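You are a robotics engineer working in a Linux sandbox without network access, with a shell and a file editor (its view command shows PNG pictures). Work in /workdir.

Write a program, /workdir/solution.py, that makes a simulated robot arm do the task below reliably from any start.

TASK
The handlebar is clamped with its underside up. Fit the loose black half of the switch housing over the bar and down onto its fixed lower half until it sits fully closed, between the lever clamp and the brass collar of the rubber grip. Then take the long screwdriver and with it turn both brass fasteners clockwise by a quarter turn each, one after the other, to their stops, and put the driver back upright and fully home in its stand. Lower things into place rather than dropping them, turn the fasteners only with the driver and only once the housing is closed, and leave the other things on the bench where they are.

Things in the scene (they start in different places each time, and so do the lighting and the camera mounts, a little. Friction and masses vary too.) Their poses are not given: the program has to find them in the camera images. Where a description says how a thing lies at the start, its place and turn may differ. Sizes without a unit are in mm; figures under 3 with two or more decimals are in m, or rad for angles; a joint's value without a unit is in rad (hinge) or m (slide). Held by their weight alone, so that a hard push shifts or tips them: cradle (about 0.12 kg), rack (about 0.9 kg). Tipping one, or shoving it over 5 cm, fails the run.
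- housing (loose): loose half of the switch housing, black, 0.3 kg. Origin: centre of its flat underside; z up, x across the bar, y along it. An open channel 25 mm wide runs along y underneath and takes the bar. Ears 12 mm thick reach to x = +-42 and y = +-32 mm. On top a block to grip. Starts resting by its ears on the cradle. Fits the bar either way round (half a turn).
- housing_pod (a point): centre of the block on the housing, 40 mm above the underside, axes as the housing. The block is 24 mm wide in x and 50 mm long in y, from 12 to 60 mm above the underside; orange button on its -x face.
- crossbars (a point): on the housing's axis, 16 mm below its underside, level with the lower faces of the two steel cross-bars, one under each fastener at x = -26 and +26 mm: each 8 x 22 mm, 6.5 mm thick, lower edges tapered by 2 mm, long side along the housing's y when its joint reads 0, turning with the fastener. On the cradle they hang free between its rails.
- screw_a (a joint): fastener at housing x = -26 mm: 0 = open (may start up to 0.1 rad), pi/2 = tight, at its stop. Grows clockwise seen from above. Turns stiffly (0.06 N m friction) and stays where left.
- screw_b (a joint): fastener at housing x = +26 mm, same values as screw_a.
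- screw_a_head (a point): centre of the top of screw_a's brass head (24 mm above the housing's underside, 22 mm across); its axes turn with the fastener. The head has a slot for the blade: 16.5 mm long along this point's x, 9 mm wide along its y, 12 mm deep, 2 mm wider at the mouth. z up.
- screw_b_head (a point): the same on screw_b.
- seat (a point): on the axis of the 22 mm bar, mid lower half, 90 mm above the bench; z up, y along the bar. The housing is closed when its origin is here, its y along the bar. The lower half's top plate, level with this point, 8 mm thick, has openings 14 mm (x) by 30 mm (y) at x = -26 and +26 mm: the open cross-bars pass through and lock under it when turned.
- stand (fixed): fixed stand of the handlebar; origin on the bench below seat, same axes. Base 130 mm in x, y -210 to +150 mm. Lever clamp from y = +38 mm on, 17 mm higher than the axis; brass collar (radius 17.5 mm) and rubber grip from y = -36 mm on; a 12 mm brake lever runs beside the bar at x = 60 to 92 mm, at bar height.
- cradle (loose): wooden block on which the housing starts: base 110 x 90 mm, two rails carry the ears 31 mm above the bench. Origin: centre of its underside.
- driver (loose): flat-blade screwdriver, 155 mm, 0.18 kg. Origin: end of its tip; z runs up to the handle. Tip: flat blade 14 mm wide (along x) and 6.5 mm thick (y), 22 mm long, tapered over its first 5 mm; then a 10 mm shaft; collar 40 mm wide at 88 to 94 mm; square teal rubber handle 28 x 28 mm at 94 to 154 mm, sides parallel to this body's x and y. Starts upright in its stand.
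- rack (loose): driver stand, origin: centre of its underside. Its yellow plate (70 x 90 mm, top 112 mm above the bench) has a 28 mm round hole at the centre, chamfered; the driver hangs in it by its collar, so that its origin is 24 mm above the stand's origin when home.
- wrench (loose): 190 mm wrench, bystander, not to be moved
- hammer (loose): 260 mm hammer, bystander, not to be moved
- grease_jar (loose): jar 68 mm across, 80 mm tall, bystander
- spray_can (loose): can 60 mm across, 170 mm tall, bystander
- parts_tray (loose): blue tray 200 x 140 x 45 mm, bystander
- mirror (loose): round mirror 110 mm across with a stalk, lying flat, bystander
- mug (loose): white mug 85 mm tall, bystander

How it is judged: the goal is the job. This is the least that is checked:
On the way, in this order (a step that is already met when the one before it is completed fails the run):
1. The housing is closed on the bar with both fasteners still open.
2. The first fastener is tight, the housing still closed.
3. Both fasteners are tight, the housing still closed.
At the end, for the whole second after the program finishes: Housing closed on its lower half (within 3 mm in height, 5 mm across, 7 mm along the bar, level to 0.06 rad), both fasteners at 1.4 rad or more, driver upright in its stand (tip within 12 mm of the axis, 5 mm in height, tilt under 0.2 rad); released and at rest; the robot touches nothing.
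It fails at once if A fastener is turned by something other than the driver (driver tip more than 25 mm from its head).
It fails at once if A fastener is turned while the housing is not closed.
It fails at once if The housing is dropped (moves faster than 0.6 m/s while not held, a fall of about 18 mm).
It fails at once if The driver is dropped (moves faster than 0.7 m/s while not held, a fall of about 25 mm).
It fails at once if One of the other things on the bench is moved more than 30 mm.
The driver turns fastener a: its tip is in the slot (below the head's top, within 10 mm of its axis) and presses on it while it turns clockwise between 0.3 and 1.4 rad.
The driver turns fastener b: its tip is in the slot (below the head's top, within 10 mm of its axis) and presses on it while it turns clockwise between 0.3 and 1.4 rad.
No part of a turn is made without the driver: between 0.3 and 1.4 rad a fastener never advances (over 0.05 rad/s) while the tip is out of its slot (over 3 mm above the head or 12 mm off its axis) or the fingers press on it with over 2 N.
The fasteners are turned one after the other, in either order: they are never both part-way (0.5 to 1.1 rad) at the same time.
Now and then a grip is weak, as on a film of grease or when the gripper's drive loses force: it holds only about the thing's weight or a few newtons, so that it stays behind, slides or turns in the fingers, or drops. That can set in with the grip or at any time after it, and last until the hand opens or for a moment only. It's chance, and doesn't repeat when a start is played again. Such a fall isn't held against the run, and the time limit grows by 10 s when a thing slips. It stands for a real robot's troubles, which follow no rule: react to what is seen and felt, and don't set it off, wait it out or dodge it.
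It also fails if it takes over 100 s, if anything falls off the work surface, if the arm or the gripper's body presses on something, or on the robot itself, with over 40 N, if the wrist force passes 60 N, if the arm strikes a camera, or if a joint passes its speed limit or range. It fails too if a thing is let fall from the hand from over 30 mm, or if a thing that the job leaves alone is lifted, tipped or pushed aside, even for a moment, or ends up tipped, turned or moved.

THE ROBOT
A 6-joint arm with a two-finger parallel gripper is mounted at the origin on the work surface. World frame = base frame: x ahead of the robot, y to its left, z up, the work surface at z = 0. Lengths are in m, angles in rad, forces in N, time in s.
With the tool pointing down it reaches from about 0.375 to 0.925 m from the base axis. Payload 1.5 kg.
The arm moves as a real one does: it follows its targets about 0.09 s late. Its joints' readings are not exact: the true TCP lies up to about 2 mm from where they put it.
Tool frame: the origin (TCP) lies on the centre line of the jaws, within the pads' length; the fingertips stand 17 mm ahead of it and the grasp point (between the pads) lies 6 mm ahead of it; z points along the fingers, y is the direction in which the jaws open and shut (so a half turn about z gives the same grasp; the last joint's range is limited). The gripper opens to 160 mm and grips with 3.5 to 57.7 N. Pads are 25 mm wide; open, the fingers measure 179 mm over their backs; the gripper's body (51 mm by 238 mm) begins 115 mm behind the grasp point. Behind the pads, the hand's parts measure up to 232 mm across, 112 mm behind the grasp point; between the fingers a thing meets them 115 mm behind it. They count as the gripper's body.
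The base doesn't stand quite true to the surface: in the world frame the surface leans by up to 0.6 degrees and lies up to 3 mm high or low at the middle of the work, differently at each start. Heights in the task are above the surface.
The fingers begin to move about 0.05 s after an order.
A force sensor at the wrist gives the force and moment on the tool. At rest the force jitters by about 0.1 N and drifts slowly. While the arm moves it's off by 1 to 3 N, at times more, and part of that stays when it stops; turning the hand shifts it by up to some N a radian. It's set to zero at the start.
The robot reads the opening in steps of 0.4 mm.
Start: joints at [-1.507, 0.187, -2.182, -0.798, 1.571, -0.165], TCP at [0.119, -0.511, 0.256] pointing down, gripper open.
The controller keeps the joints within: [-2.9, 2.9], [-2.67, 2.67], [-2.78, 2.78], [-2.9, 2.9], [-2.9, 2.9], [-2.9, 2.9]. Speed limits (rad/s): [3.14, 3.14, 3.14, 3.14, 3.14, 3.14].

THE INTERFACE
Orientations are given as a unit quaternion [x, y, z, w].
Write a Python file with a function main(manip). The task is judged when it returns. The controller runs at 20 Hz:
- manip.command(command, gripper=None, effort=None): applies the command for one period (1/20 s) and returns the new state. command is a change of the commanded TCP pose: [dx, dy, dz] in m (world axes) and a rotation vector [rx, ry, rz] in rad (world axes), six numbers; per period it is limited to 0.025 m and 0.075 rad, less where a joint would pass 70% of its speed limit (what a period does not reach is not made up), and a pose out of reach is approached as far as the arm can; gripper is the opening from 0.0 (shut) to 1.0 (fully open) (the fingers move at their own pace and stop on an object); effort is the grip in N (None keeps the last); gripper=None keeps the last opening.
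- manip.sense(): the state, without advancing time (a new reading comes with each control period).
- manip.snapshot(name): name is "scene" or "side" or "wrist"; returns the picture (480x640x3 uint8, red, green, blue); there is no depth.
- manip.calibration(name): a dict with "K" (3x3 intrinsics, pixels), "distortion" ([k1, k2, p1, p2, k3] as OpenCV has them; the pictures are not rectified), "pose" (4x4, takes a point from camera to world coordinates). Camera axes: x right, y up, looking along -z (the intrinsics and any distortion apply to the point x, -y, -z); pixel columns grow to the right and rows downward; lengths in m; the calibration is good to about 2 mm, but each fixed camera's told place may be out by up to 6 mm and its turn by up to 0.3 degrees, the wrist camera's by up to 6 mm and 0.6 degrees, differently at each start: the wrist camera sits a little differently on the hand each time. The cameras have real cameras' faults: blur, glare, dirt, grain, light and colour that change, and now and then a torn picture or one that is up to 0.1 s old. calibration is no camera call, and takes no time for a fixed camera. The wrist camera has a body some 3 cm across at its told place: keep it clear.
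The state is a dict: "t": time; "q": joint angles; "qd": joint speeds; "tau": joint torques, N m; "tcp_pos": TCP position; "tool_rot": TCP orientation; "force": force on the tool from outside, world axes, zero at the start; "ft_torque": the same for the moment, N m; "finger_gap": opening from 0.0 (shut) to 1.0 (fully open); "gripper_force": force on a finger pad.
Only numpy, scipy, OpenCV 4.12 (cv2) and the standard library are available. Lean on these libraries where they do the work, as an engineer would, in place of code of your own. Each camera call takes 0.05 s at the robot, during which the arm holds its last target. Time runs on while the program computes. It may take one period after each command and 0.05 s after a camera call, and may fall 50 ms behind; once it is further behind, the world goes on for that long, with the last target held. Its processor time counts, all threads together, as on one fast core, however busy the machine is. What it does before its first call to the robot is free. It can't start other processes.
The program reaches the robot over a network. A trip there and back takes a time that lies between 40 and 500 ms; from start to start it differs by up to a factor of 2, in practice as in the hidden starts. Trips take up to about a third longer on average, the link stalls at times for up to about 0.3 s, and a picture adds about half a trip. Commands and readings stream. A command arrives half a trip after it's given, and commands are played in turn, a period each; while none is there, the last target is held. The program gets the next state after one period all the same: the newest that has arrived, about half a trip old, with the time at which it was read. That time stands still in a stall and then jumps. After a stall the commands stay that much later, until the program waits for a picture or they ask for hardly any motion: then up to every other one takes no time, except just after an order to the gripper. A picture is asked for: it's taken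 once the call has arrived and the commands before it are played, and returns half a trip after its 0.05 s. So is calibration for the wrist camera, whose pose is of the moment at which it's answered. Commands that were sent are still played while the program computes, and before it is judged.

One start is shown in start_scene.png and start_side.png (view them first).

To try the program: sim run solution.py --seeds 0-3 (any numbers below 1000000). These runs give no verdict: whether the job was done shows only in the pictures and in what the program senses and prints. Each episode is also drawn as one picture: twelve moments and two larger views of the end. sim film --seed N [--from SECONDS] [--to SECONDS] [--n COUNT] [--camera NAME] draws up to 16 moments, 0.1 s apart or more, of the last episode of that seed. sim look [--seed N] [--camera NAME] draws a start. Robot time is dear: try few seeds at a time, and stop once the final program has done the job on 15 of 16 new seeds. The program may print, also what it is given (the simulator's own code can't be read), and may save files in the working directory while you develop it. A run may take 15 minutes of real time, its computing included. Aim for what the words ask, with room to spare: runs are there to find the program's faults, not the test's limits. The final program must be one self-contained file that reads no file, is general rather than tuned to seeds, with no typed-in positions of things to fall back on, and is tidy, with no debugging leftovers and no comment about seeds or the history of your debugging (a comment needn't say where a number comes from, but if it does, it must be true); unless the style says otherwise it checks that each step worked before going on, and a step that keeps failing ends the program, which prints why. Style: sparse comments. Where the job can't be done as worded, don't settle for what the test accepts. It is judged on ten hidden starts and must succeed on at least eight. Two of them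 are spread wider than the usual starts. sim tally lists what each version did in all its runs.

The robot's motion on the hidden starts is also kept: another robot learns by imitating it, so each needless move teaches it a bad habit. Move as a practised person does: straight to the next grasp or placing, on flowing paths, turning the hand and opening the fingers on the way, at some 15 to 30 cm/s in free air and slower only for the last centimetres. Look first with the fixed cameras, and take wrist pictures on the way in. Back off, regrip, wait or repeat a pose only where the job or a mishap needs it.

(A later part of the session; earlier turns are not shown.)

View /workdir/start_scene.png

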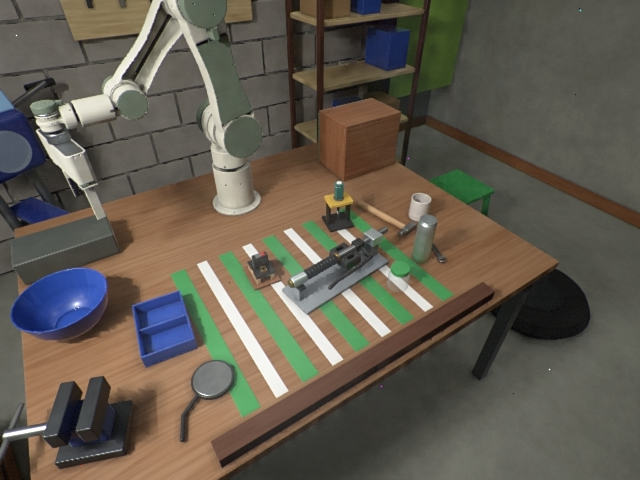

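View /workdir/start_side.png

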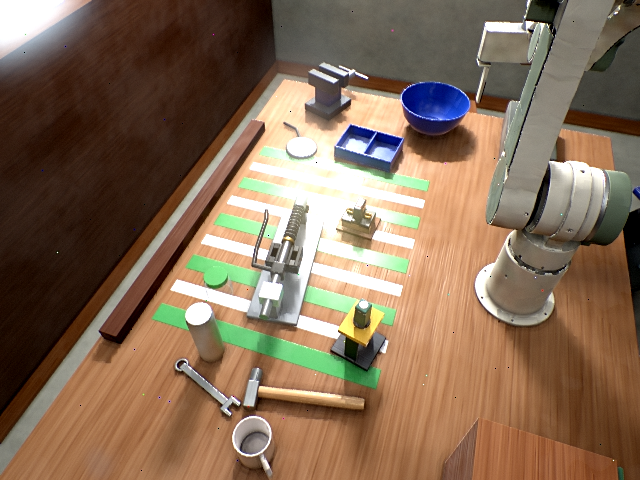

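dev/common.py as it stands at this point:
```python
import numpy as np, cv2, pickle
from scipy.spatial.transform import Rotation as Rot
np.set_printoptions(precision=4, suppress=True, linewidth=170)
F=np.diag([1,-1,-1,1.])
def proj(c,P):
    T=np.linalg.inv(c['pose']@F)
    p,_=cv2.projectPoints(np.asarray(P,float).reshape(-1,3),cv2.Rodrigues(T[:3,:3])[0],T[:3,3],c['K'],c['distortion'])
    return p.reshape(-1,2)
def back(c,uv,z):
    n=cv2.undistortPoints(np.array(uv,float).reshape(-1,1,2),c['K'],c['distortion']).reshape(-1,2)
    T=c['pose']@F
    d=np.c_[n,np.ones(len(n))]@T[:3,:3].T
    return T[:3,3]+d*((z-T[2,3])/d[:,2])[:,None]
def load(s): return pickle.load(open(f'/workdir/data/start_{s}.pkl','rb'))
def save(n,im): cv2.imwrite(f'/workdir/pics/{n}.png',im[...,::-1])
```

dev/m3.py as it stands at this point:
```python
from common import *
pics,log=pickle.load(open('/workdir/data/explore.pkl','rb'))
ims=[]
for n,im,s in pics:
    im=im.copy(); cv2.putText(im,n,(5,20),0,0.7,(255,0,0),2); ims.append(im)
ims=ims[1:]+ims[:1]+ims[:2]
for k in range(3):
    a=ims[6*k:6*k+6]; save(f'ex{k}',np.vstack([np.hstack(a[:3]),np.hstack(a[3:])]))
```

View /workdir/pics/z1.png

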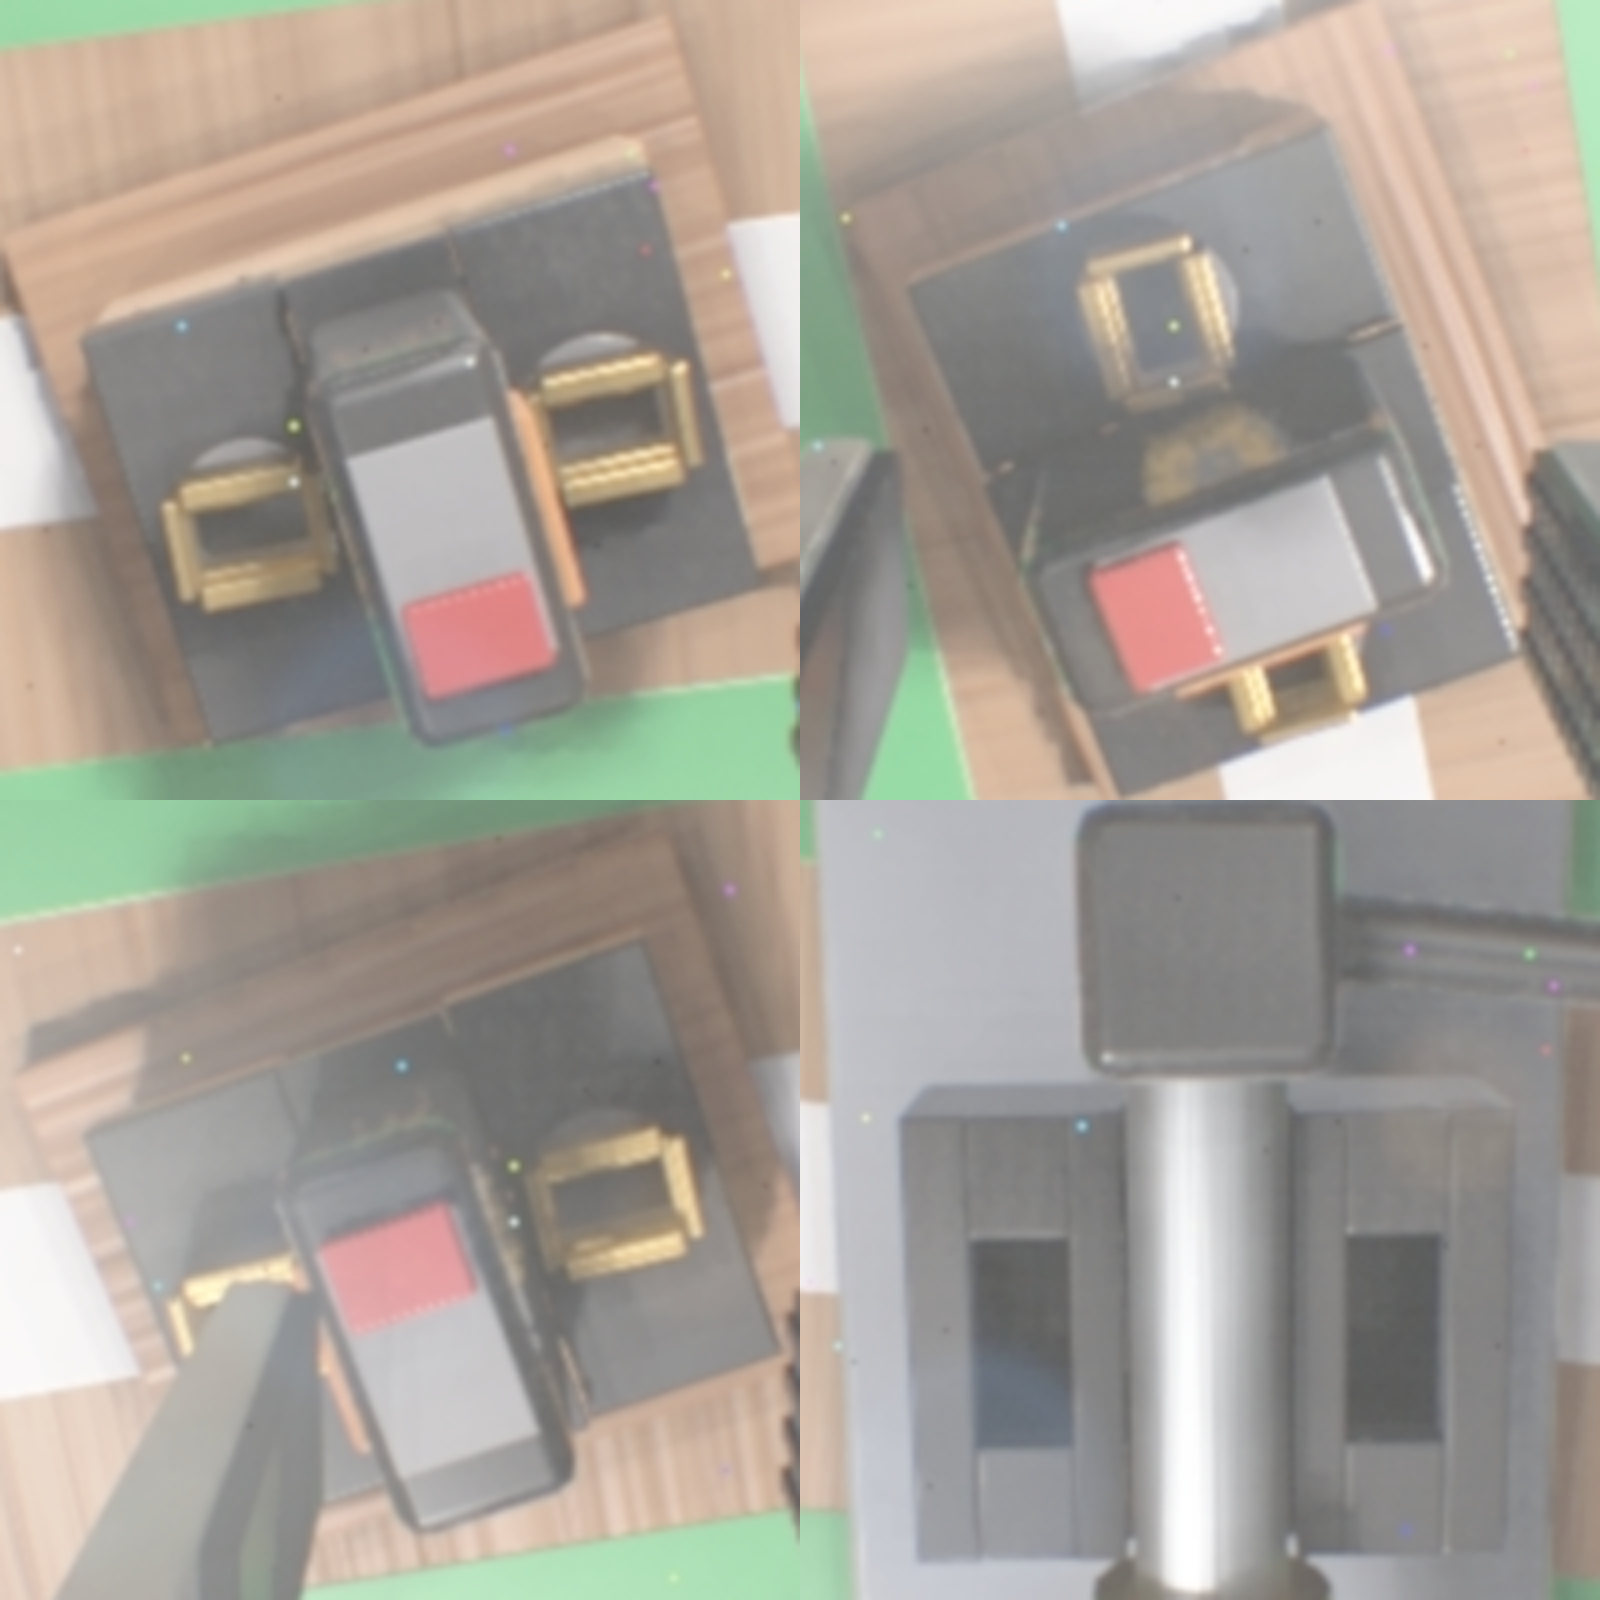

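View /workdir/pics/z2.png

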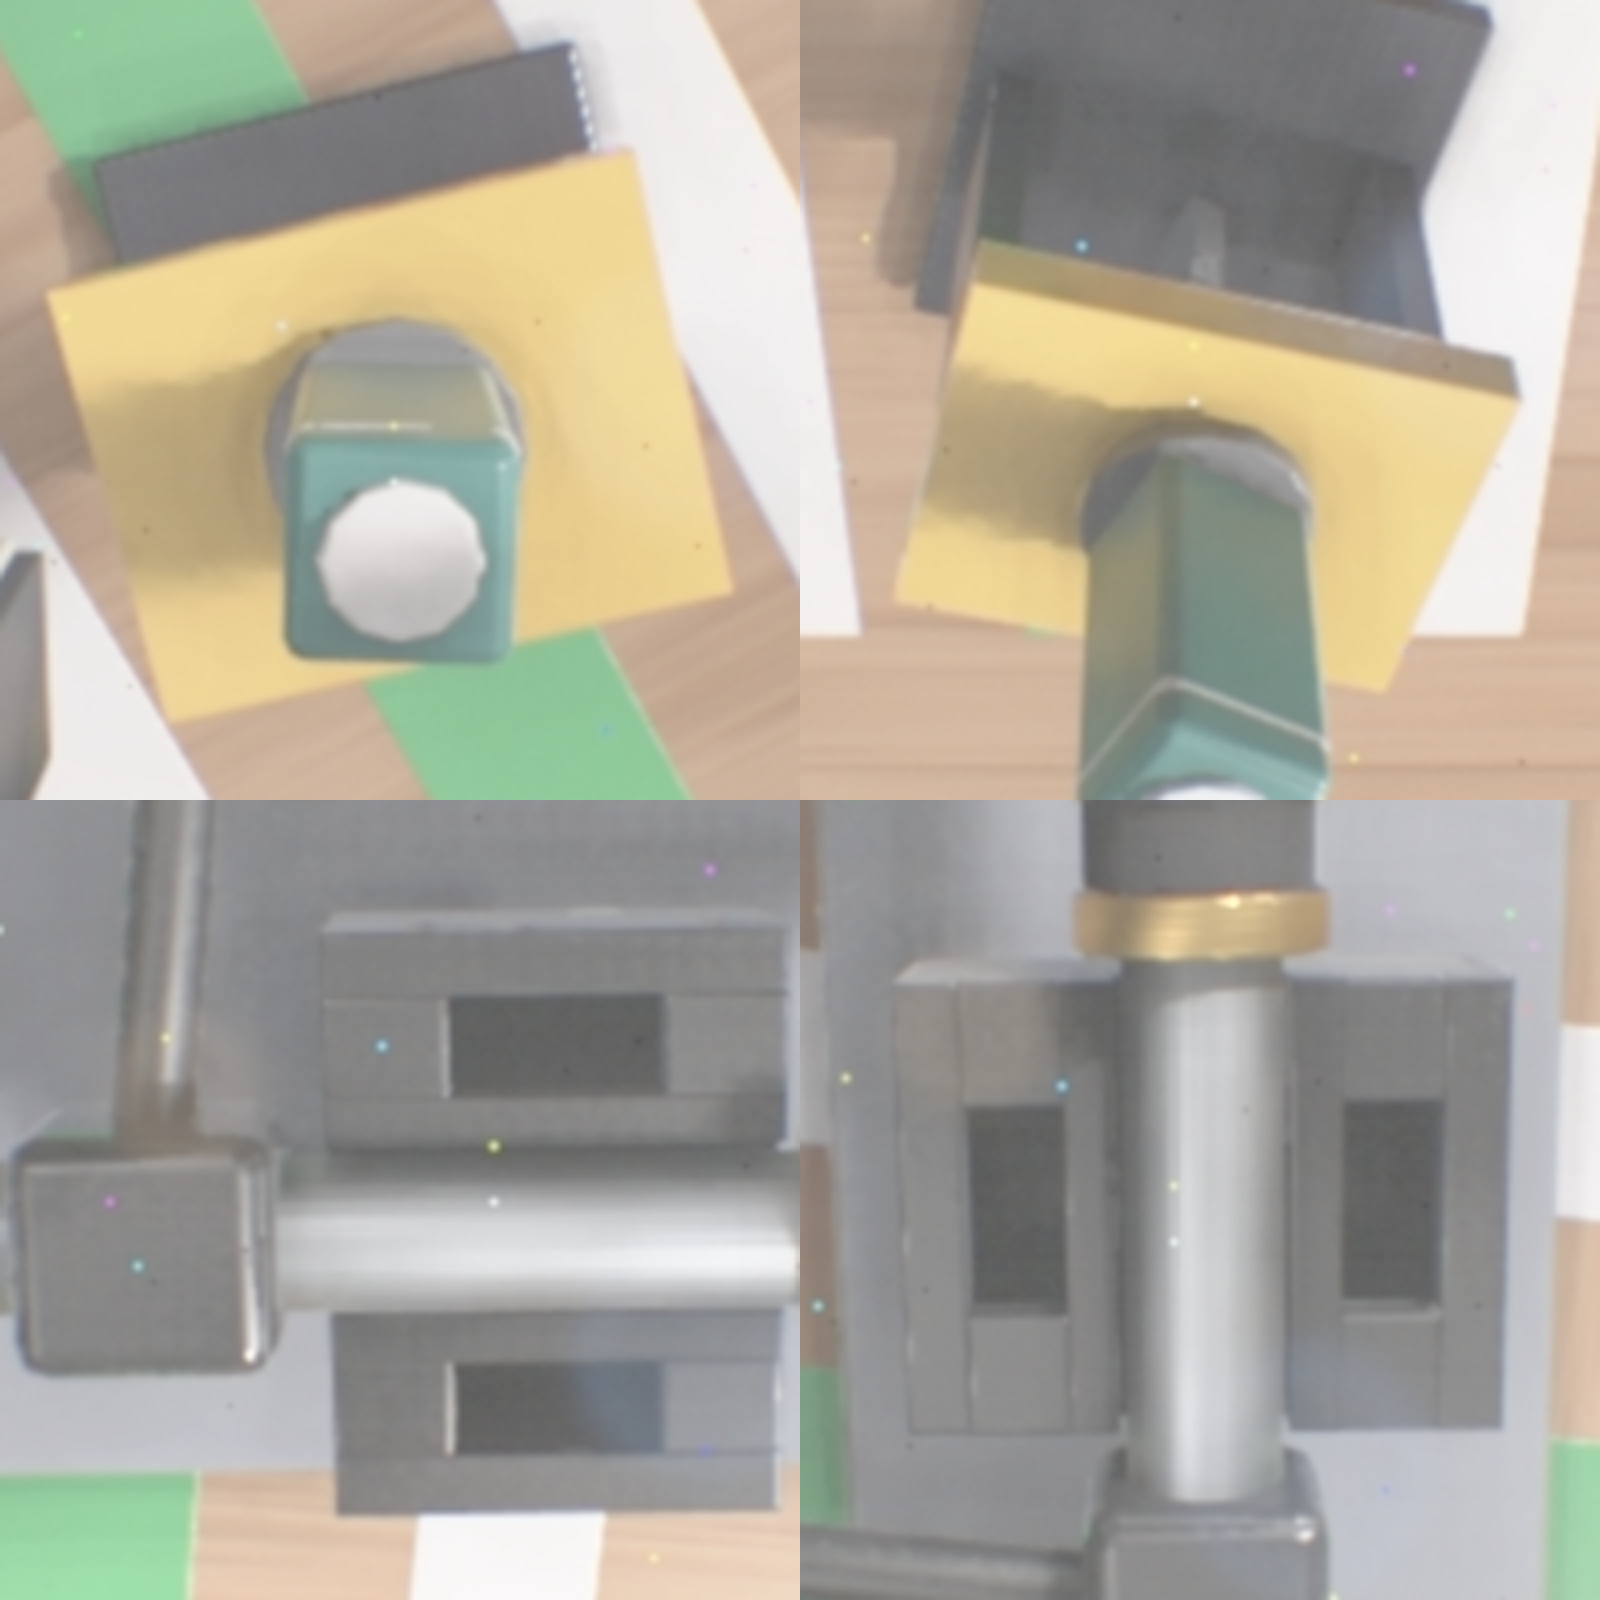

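```bash
cd /workdir/dev; cat > m5.py <<'E'
from common import *
ims=[]
for s in range(16):
    im=load(s)['wrist'][1].copy(); cv2.putText(im,str(s),(5,20),0,0.7,(255,0,0),2); ims.append(cv2.resize(im,(480,360),interpolation=cv2.INTER_AREA))
save('w0',np.vstack([np.hstack(ims[i:i+4]) for i in (0,4,8,12)]))
pics,log=pickle.load(open('/workdir/data/explore.pkl','rb'))
P={n:(im,s) for n,im,s in pics}
def z(n):
    im=P[n][0][230:450]; im=(255*(im/255.)**0.7).astype(np.uint8)
    return cv2.resize(im,None,fx=3,fy=3,interpolation=cv2.INTER_CUBIC)
save('z1',np.vstack([z('h1'),z('d1')]))
E
python3 m5.py
```

View /workdir/pics/w0.png

View /workdir/pics/z1.png

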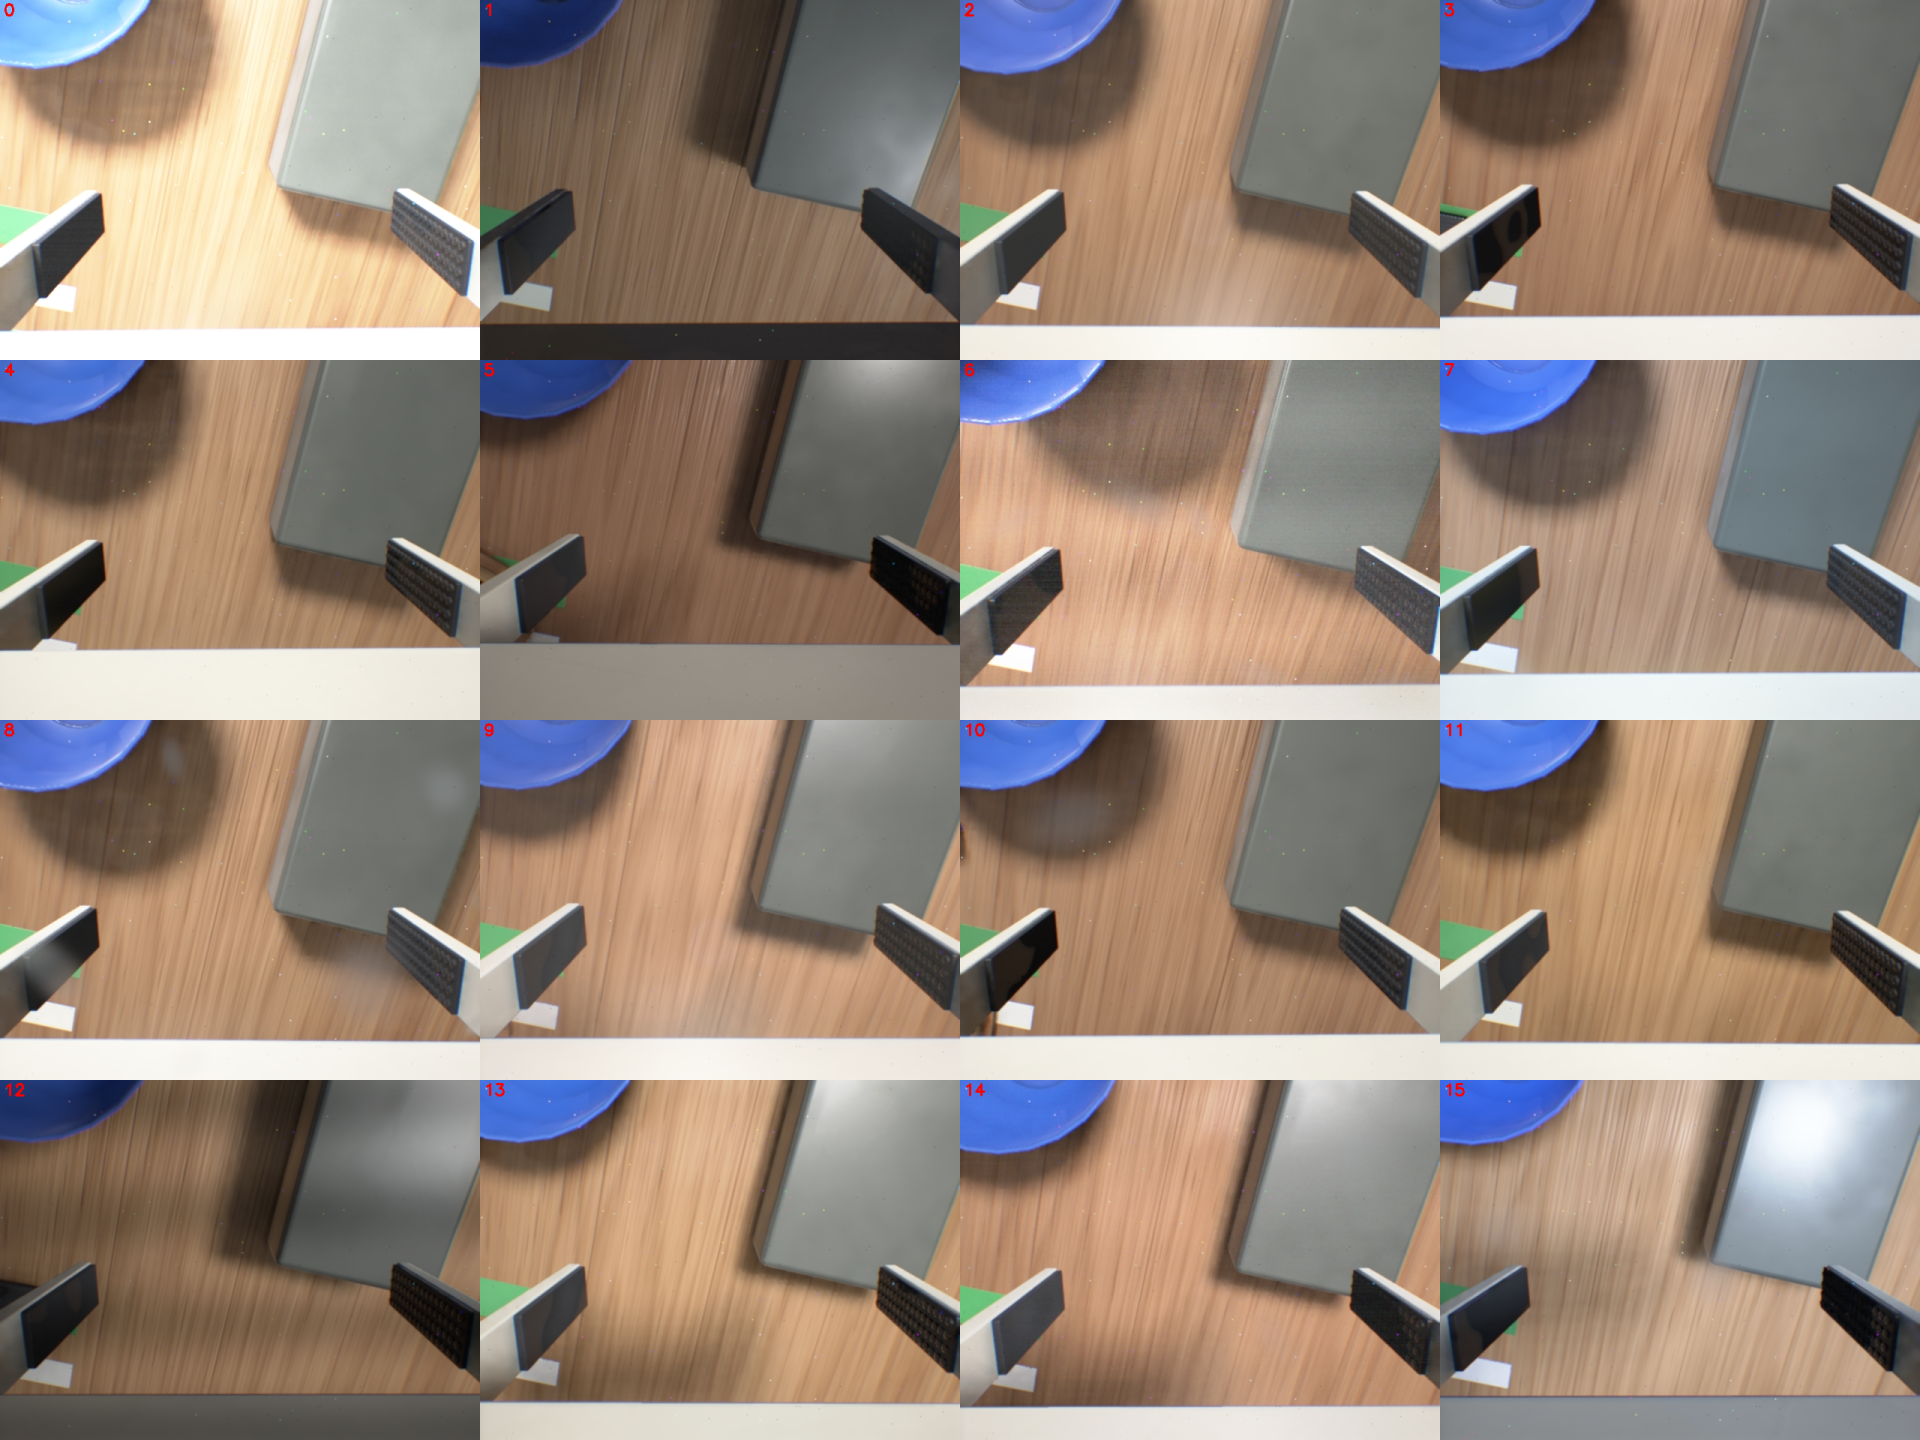

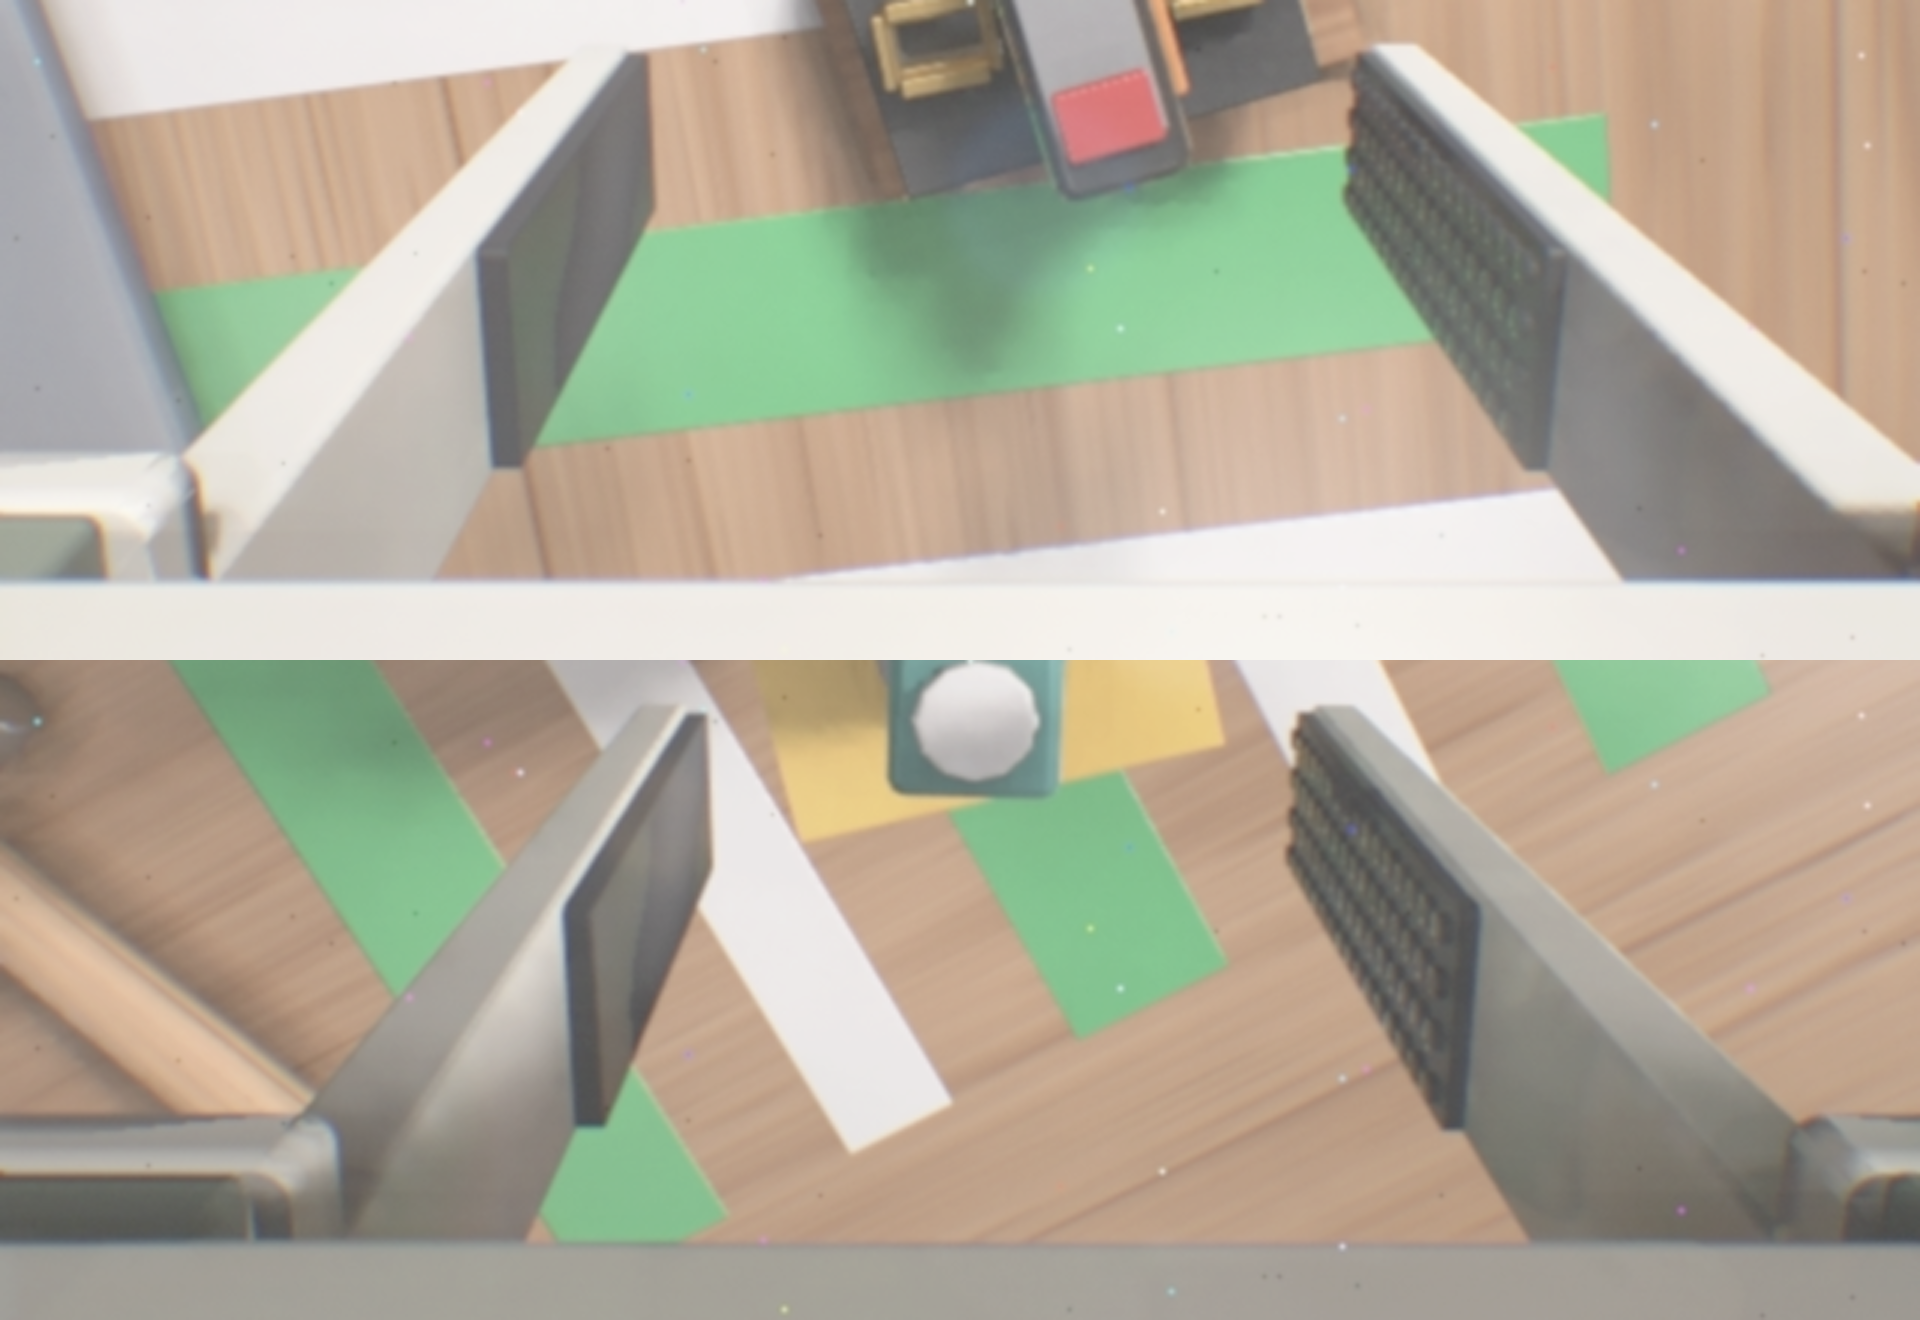

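```bash
cd /workdir/dev; cat > meas.py <<'E'
"""dev: fit parametrised wire models to pictures"""
from common import *
from scipy.optimize import least_squares
from scipy.sparse import lil_matrix
KW=np.array([[494.19,0,316.42],[0,494.19,217.2],[0,0,1]])
def mat(p,r):
    T=np.eye(4);T[:3,:3]=Rot.from_rotvec(r).as_matrix();T[:3,3]=p;return T
def tool(s): return mat(s['tcp_pos'],Rot.from_quat(s['tool_rot']).as_rotvec())
d=load(9); X0=np.linalg.inv(tool(d['s2']))@d['wrist'][0]['pose']@F
def handeye(e):
    X=X0.copy(); X[:3,3]+=e[:3]*1e-3; X[:3,:3]=Rot.from_rotvec(e[3:]*1e-3).as_matrix()@X[:3,:3]; return X
def pj(T,P,K=KW):
    c=P@T[:3,:3].T+T[:3,3]; return c[:,:2]/c[:,2:]*[K[0,0],K[1,1]]+K[:2,2]
def prep(im):
    med=cv2.medianBlur(im,5); bad=(np.abs(im.astype(int)-med).max(2)>60)
    return cv2.GaussianBlur(im.astype(np.float32),(0,0),0.7)
def match(img,uv,n,reach):
    s=np.arange(-reach-1.5,reach+1.6,0.5); t=np.c_[-n[:,1],n[:,0]]
    prof=0
    for k in (-2,-1,0,1,2):
        q=(uv+k*t)[:,None]+s[None,:,None]*n[:,None]; q=q.astype(np.float32)
        prof=prof+cv2.remap(img,q[...,0],q[...,1],cv2.INTER_LINEAR,borderMode=cv2.BORDER_REPLICATE)/5
    g=prof[:,2:]-prof[:,:-2]; m=np.linalg.norm(g,axis=2); s=s[1:-1]
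    pk=(m[:,1:-1]>=m[:,2:])&(m[:,1:-1]>m[:,:-2])
    sc=pk*m[:,1:-1]*np.exp(-0.5*(s[1:-1]/(0.7*reach))**2)
    i=sc.argmax(1)+1; r=np.arange(len(uv))
    a,b,c=m[r,i-1],m[r,i],m[r,i+1]
    off=s[i]+0.25*(a-c)/np.minimum(a-2*b+c,-1e-6)
    ok=(sc.max(1)>0)&(b>5)&(uv[:,0]>3)&(uv[:,0]<636)&(uv[:,1]>3)&(uv[:,1]<476)
    return np.clip(off,-reach-1,reach+1),ok*np.minimum(b/15,1),np.sign(g[r,i].sum(1))
def sample(segs,counts):
    P=[];D=[]
    for (a,b),n in zip(segs,counts):
        a=np.array(a,float);b=np.array(b,float);u=(np.arange(n)+0.5)/n
        P.append(a+u[:,None]*(b-a));D.append(np.tile((b-a)/np.linalg.norm(b-a),(n,1)))
    return np.vstack(P)*1e-3,np.vstack(D)
def draw(im,uv,w=None,f=3,g=0.7):
    im=cv2.resize((255*(im/255.)**g).astype(np.uint8),None,fx=f,fy=f,interpolation=cv2.INTER_CUBIC)
    for i,p in enumerate(uv):
        if np.abs(p).max()<2000: cv2.circle(im,tuple(np.round(((p+0.5)*f-0.5)*16).astype(int).tolist()),20,(255,0,0) if w is None or w[i]>0 else (0,0,255),-1,cv2.LINE_AA,4)
    return im
E
cat > m6.py <<'E'
from meas import *
g=48
obs=[((216,248.3),lambda p:(12.5,-g,17)),((218.3,300),lambda p:(-12.5,-g,17)),((168.3,315),lambda p:(12.5,-g,p[0])),((174,385.7),lambda p:(-12.5,-g,p[0])),
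((159.3,313.3),lambda p:(12.5,-g-p[1],p[0])),((164,385.7),lambda p:(-12.5,-g-p[1],p[0])),((194,245),lambda p:(p[2],-g-p[3],17)),((61.7,381.7),lambda p:(p[2],-g-p[3],p[4])),
((452.7,248.3),lambda p:(12.5,g,17)),((447.7,298.3),lambda p:(-12.5,g,17)),((522.3,315),lambda p:(12.5,g+p[1],p[0])),((516,386.7),lambda p:(-12.5,g+p[1],p[0])),((471.7,245),lambda p:(p[2],g+p[3],17))]
def f(x):
    P=np.array([o[1](x[6:]) for o in obs])*1e-3
    return np.r_[(pj(np.linalg.inv(handeye(x[:6])),P)-[o[0] for o in obs]).ravel(),x[:6]/10]
r=least_squares(f,[0]*6+[-30,3,13,9,-90]);print(r.x,r.fun); print(X0)
X=handeye(r.x[:6]); v=X[:3,:3]@[0,(423.5-217.2)/494.19,1]; print('body',X[:3,3]+v*(0.0255-X[0,3])/v[0])
E
python3 m6.py
```

```text
[  4.1149  -0.5583   2.3958  12.0134 -11.575    2.3099 -48.5735   3.6154  13.5781   9.8941 -88.1568] [ 1.4405 -2.3156  1.9757  2.5335  1.2101 -4.6949  1.407   3.4261 -2.4338 -3.0175 -0.7582  3.3784 -0.5287 -1.5228  1.6537  1.5395 -2.5793 -2.3054 -0.9208  4.59   -0.969
 -4.0664 -2.218   3.7528  2.7451 -1.5296  0.4115 -0.0558  0.2396  1.2013 -1.1575  0.231 ]
[[-0.0013 -0.9775 -0.2112  0.0654]
 [ 1.     -0.0011 -0.0011 -0.0037]
 [ 0.0009 -0.2112  0.9775 -0.1817]
 [ 0.      0.      0.      1.    ]]
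body [ 0.0255 -0.0052 -0.1177]
```

```bash
cd /workdir/dev; cat > ba.py <<'E'
from meas import *
import sys
pics,log=pickle.load(open('/workdir/data/explore.pkl','rb'))
PIC={n:(im,s) for n,im,s in pics}
def rect(x0,x1,y0,y1,z): 
    c=[(x0,y0,z),(x1,y0,z),(x1,y1,z),(x0,y1,z)]; return [(c[i],c[(i+1)%4]) for i in range(4)]
def ring(r,z,n=12,ph=0):
    a=np.arange(n+1)*2*np.pi/n+ph; c=np.c_[r*np.cos(a),r*np.sin(a),np.full(n+1,z)]; return list(zip(c[:-1],c[1:]))
p0=dict(ex=0,ey=0,ez=0,erx=0,ery=0,erz=0,tx=0,ty=0,bias=0,
 Sx=667.5,Sy=-71,Sz=90,Syaw=100,Hx=413.6,Hy=-244.4,Hz=31,Hyaw=160,Rx=421.5,Ry=156,Rz=112,Ryaw=-264,Dx=421.5,Dy=156,Dz=24,Dyaw=-500,Cx=413.6,Cy=-244.4,Cz=0,Cyaw=160,
 lx=42,ly=32,bz=-80,cy1=-42,labx=9,laby0=-14,laby1=6,redx=8,redy1=18,labz=60.5,cz=10,cap=10,hw=14,rbx=45,rby=50,rbz=-102)
def S(p): return rect(-33,-19,-15,15,0)+rect(19,33,-15,15,0)+[((s*p['lx'],-p['ly'],0),(s*p['lx'],p['ly'],0)) for s in(-1,1)]+[((s*14,t*p['ly'],0),(s*p['lx'],t*p['ly'],0)) for s in(-1,1) for t in(-1,1)]+rect(-65,65,-210,150,p['bz'])
def H(p): return [((s*42,-32,12),(s*42,32,12)) for s in(-1,1)]+[((s*20,t*32,12),(s*42,t*32,12)) for s in(-1,1) for t in(-1,1)]+rect(-p['labx'],p['labx'],p['laby0'],p['laby1'],p['labz'])+rect(-p['redx'],p['redx'],p['laby1'],p['redy1'],p['labz'])[1:]
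def C(p): return rect(-55,55,-45,45,p['cz'])
def R(p): return rect(-35,35,-45,45,0)
def D(p): return rect(-p['hw'],p['hw'],-p['hw'],p['hw'],152)+ring(p['cap'],155)
items=[(f,n) for f,ns in [(S,'s0 s1 s2 s3 s4 s5'),(H,'h0 h1 h2 h3'),(C,'h0 h1 h2 h3'),(R,'d0 d1 d2 d3 d4'),(D,'d0 d1 d2')] for n in ns.split()]
IM={n:prep(PIC[n][0]) for n in PIC}
def pose(p,f):
    k=f.__name__; T=mat(np.array([p[k+a] for a in 'xyz'])*1e-3,[0,0,0])@mat([0,0,0],[p['tx']*1e-3,p['ty']*1e-3,0])@mat([0,0,0],[0,0,p[k+'yaw']*1e-3]);return T
def he(p): return handeye(np.array([p[k] for k in 'ex ey ez erx ery erz'.split()],float))
def pts(p,f,n,cnt):
    T=np.linalg.inv(tool(PIC[n][1])@he(p))@pose(p,f); P,Dd=sample(f(p),cnt); return pj(T,P),pj(T,P+1e-4*Dd)
CNT={f:[max(1,int(np.linalg.norm(np.subtract(*s))/4)) for s in f(p0)] for f in (S,H,C,R,D)}
p=dict(p0)
def run(free,reach):
    obs=[]
    for f,n in items:
        uv,u2=pts(p,f,n,CNT[f]); t=u2-uv; t/=np.linalg.norm(t,axis=1)[:,None]; nn=np.c_[-t[:,1],t[:,0]]
        off,w,sg=match(IM[n],uv,nn,reach); w=w*(uv[:,1]<418); obs.append((uv+off[:,None]*nn,nn,w,sg))
    def res(x):
        q=dict(p);q.update(zip(free,x))
        return np.concatenate([(((pts(q,f,n,CNT[f])[0]-o[0])*o[1]).sum(1)+q['bias']*o[3])*o[2] for (f,n),o in zip(items,obs)]+[(x-[p0[k] for k in free])/30])
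    r=least_squares(res,[p[k] for k in free],loss='cauchy',f_scale=max(0.4,reach/6),max_nfev=15); p.update(zip(free,r.x))
    return r
poses=[k+a for k in 'SHRDC' for a in ('x','y','z','yaw')]
if __name__=='__main__':
  for reach in (14,10,7): run([k for k in poses if k[1]!='z']+['ex','ey'],reach)
  for reach in (7,5,4,3,2.5,2): r=run([k for k in p0 if k not in('cy1','rbx','rby','rbz','cz')],reach)
  print({k:round(float(v),2) for k,v in p.items()}, np.median(np.abs(r.fun[r.fun!=0])))
  pickle.dump(p,open('ba.pkl','wb'))
  out=[]
  for n in 'h1 h2 s2 s1 d1 d3'.split():
    uv=np.vstack([pts(p,f,m,CNT[f])[0] for f,m in items if m==n]); out.append(draw(PIC[n][0],uv)[270:1050,600:1300])
  save('z1',np.vstack([np.hstack(out[:3]),np.hstack(out[3:])]))
E
time python3 ba.py
```

View /workdir/pics/z1.png

```text
{'ex': 2.61, 'ey': -2.91, 'ez': 4.13, 'erx': 1.43, 'ery': -7.97, 'erz': -7.55, 'tx': 0.96, 'ty': 3.08, 'bias': 0.02, 'Sx': 667.53, 'Sy': -79.36, 'Sz': 86.22, 'Syaw': 120.4, 'Hx': 416.67, 'Hy': -244.4, 'Hz': 29.75, 'Hyaw': 166.44, 'Rx': 425.05, 'Ry': 155.97, 'Rz': 109.93, 'Ryaw': -251.39, 'Dx': 424.83, 'Dy': 155.86, 'Dz': 20.17, 'Dyaw': -521.74, 'Cx': 408.1, 'Cy': -246.11, 'Cz': -7.51, 'Cyaw': 132.86, 'lx': 42.05, 'ly': 31.95, 'bz': -80.98, 'cy1': -42.0, 'labx': 8.91, 'laby0': -13.28, 'laby1': 3.52, 'redx': 8.86, 'redy1': 19.51, 'labz': 59.1, 'cz': 10.0, 'cap': 10.02, 'hw': 14.05, 'rbx': 45.0, 'rby': 50.0, 'rbz': -102.0} 0.42067440295971154

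real	0m29.335s
user	0m48.954s
sys	0m0.357s
```

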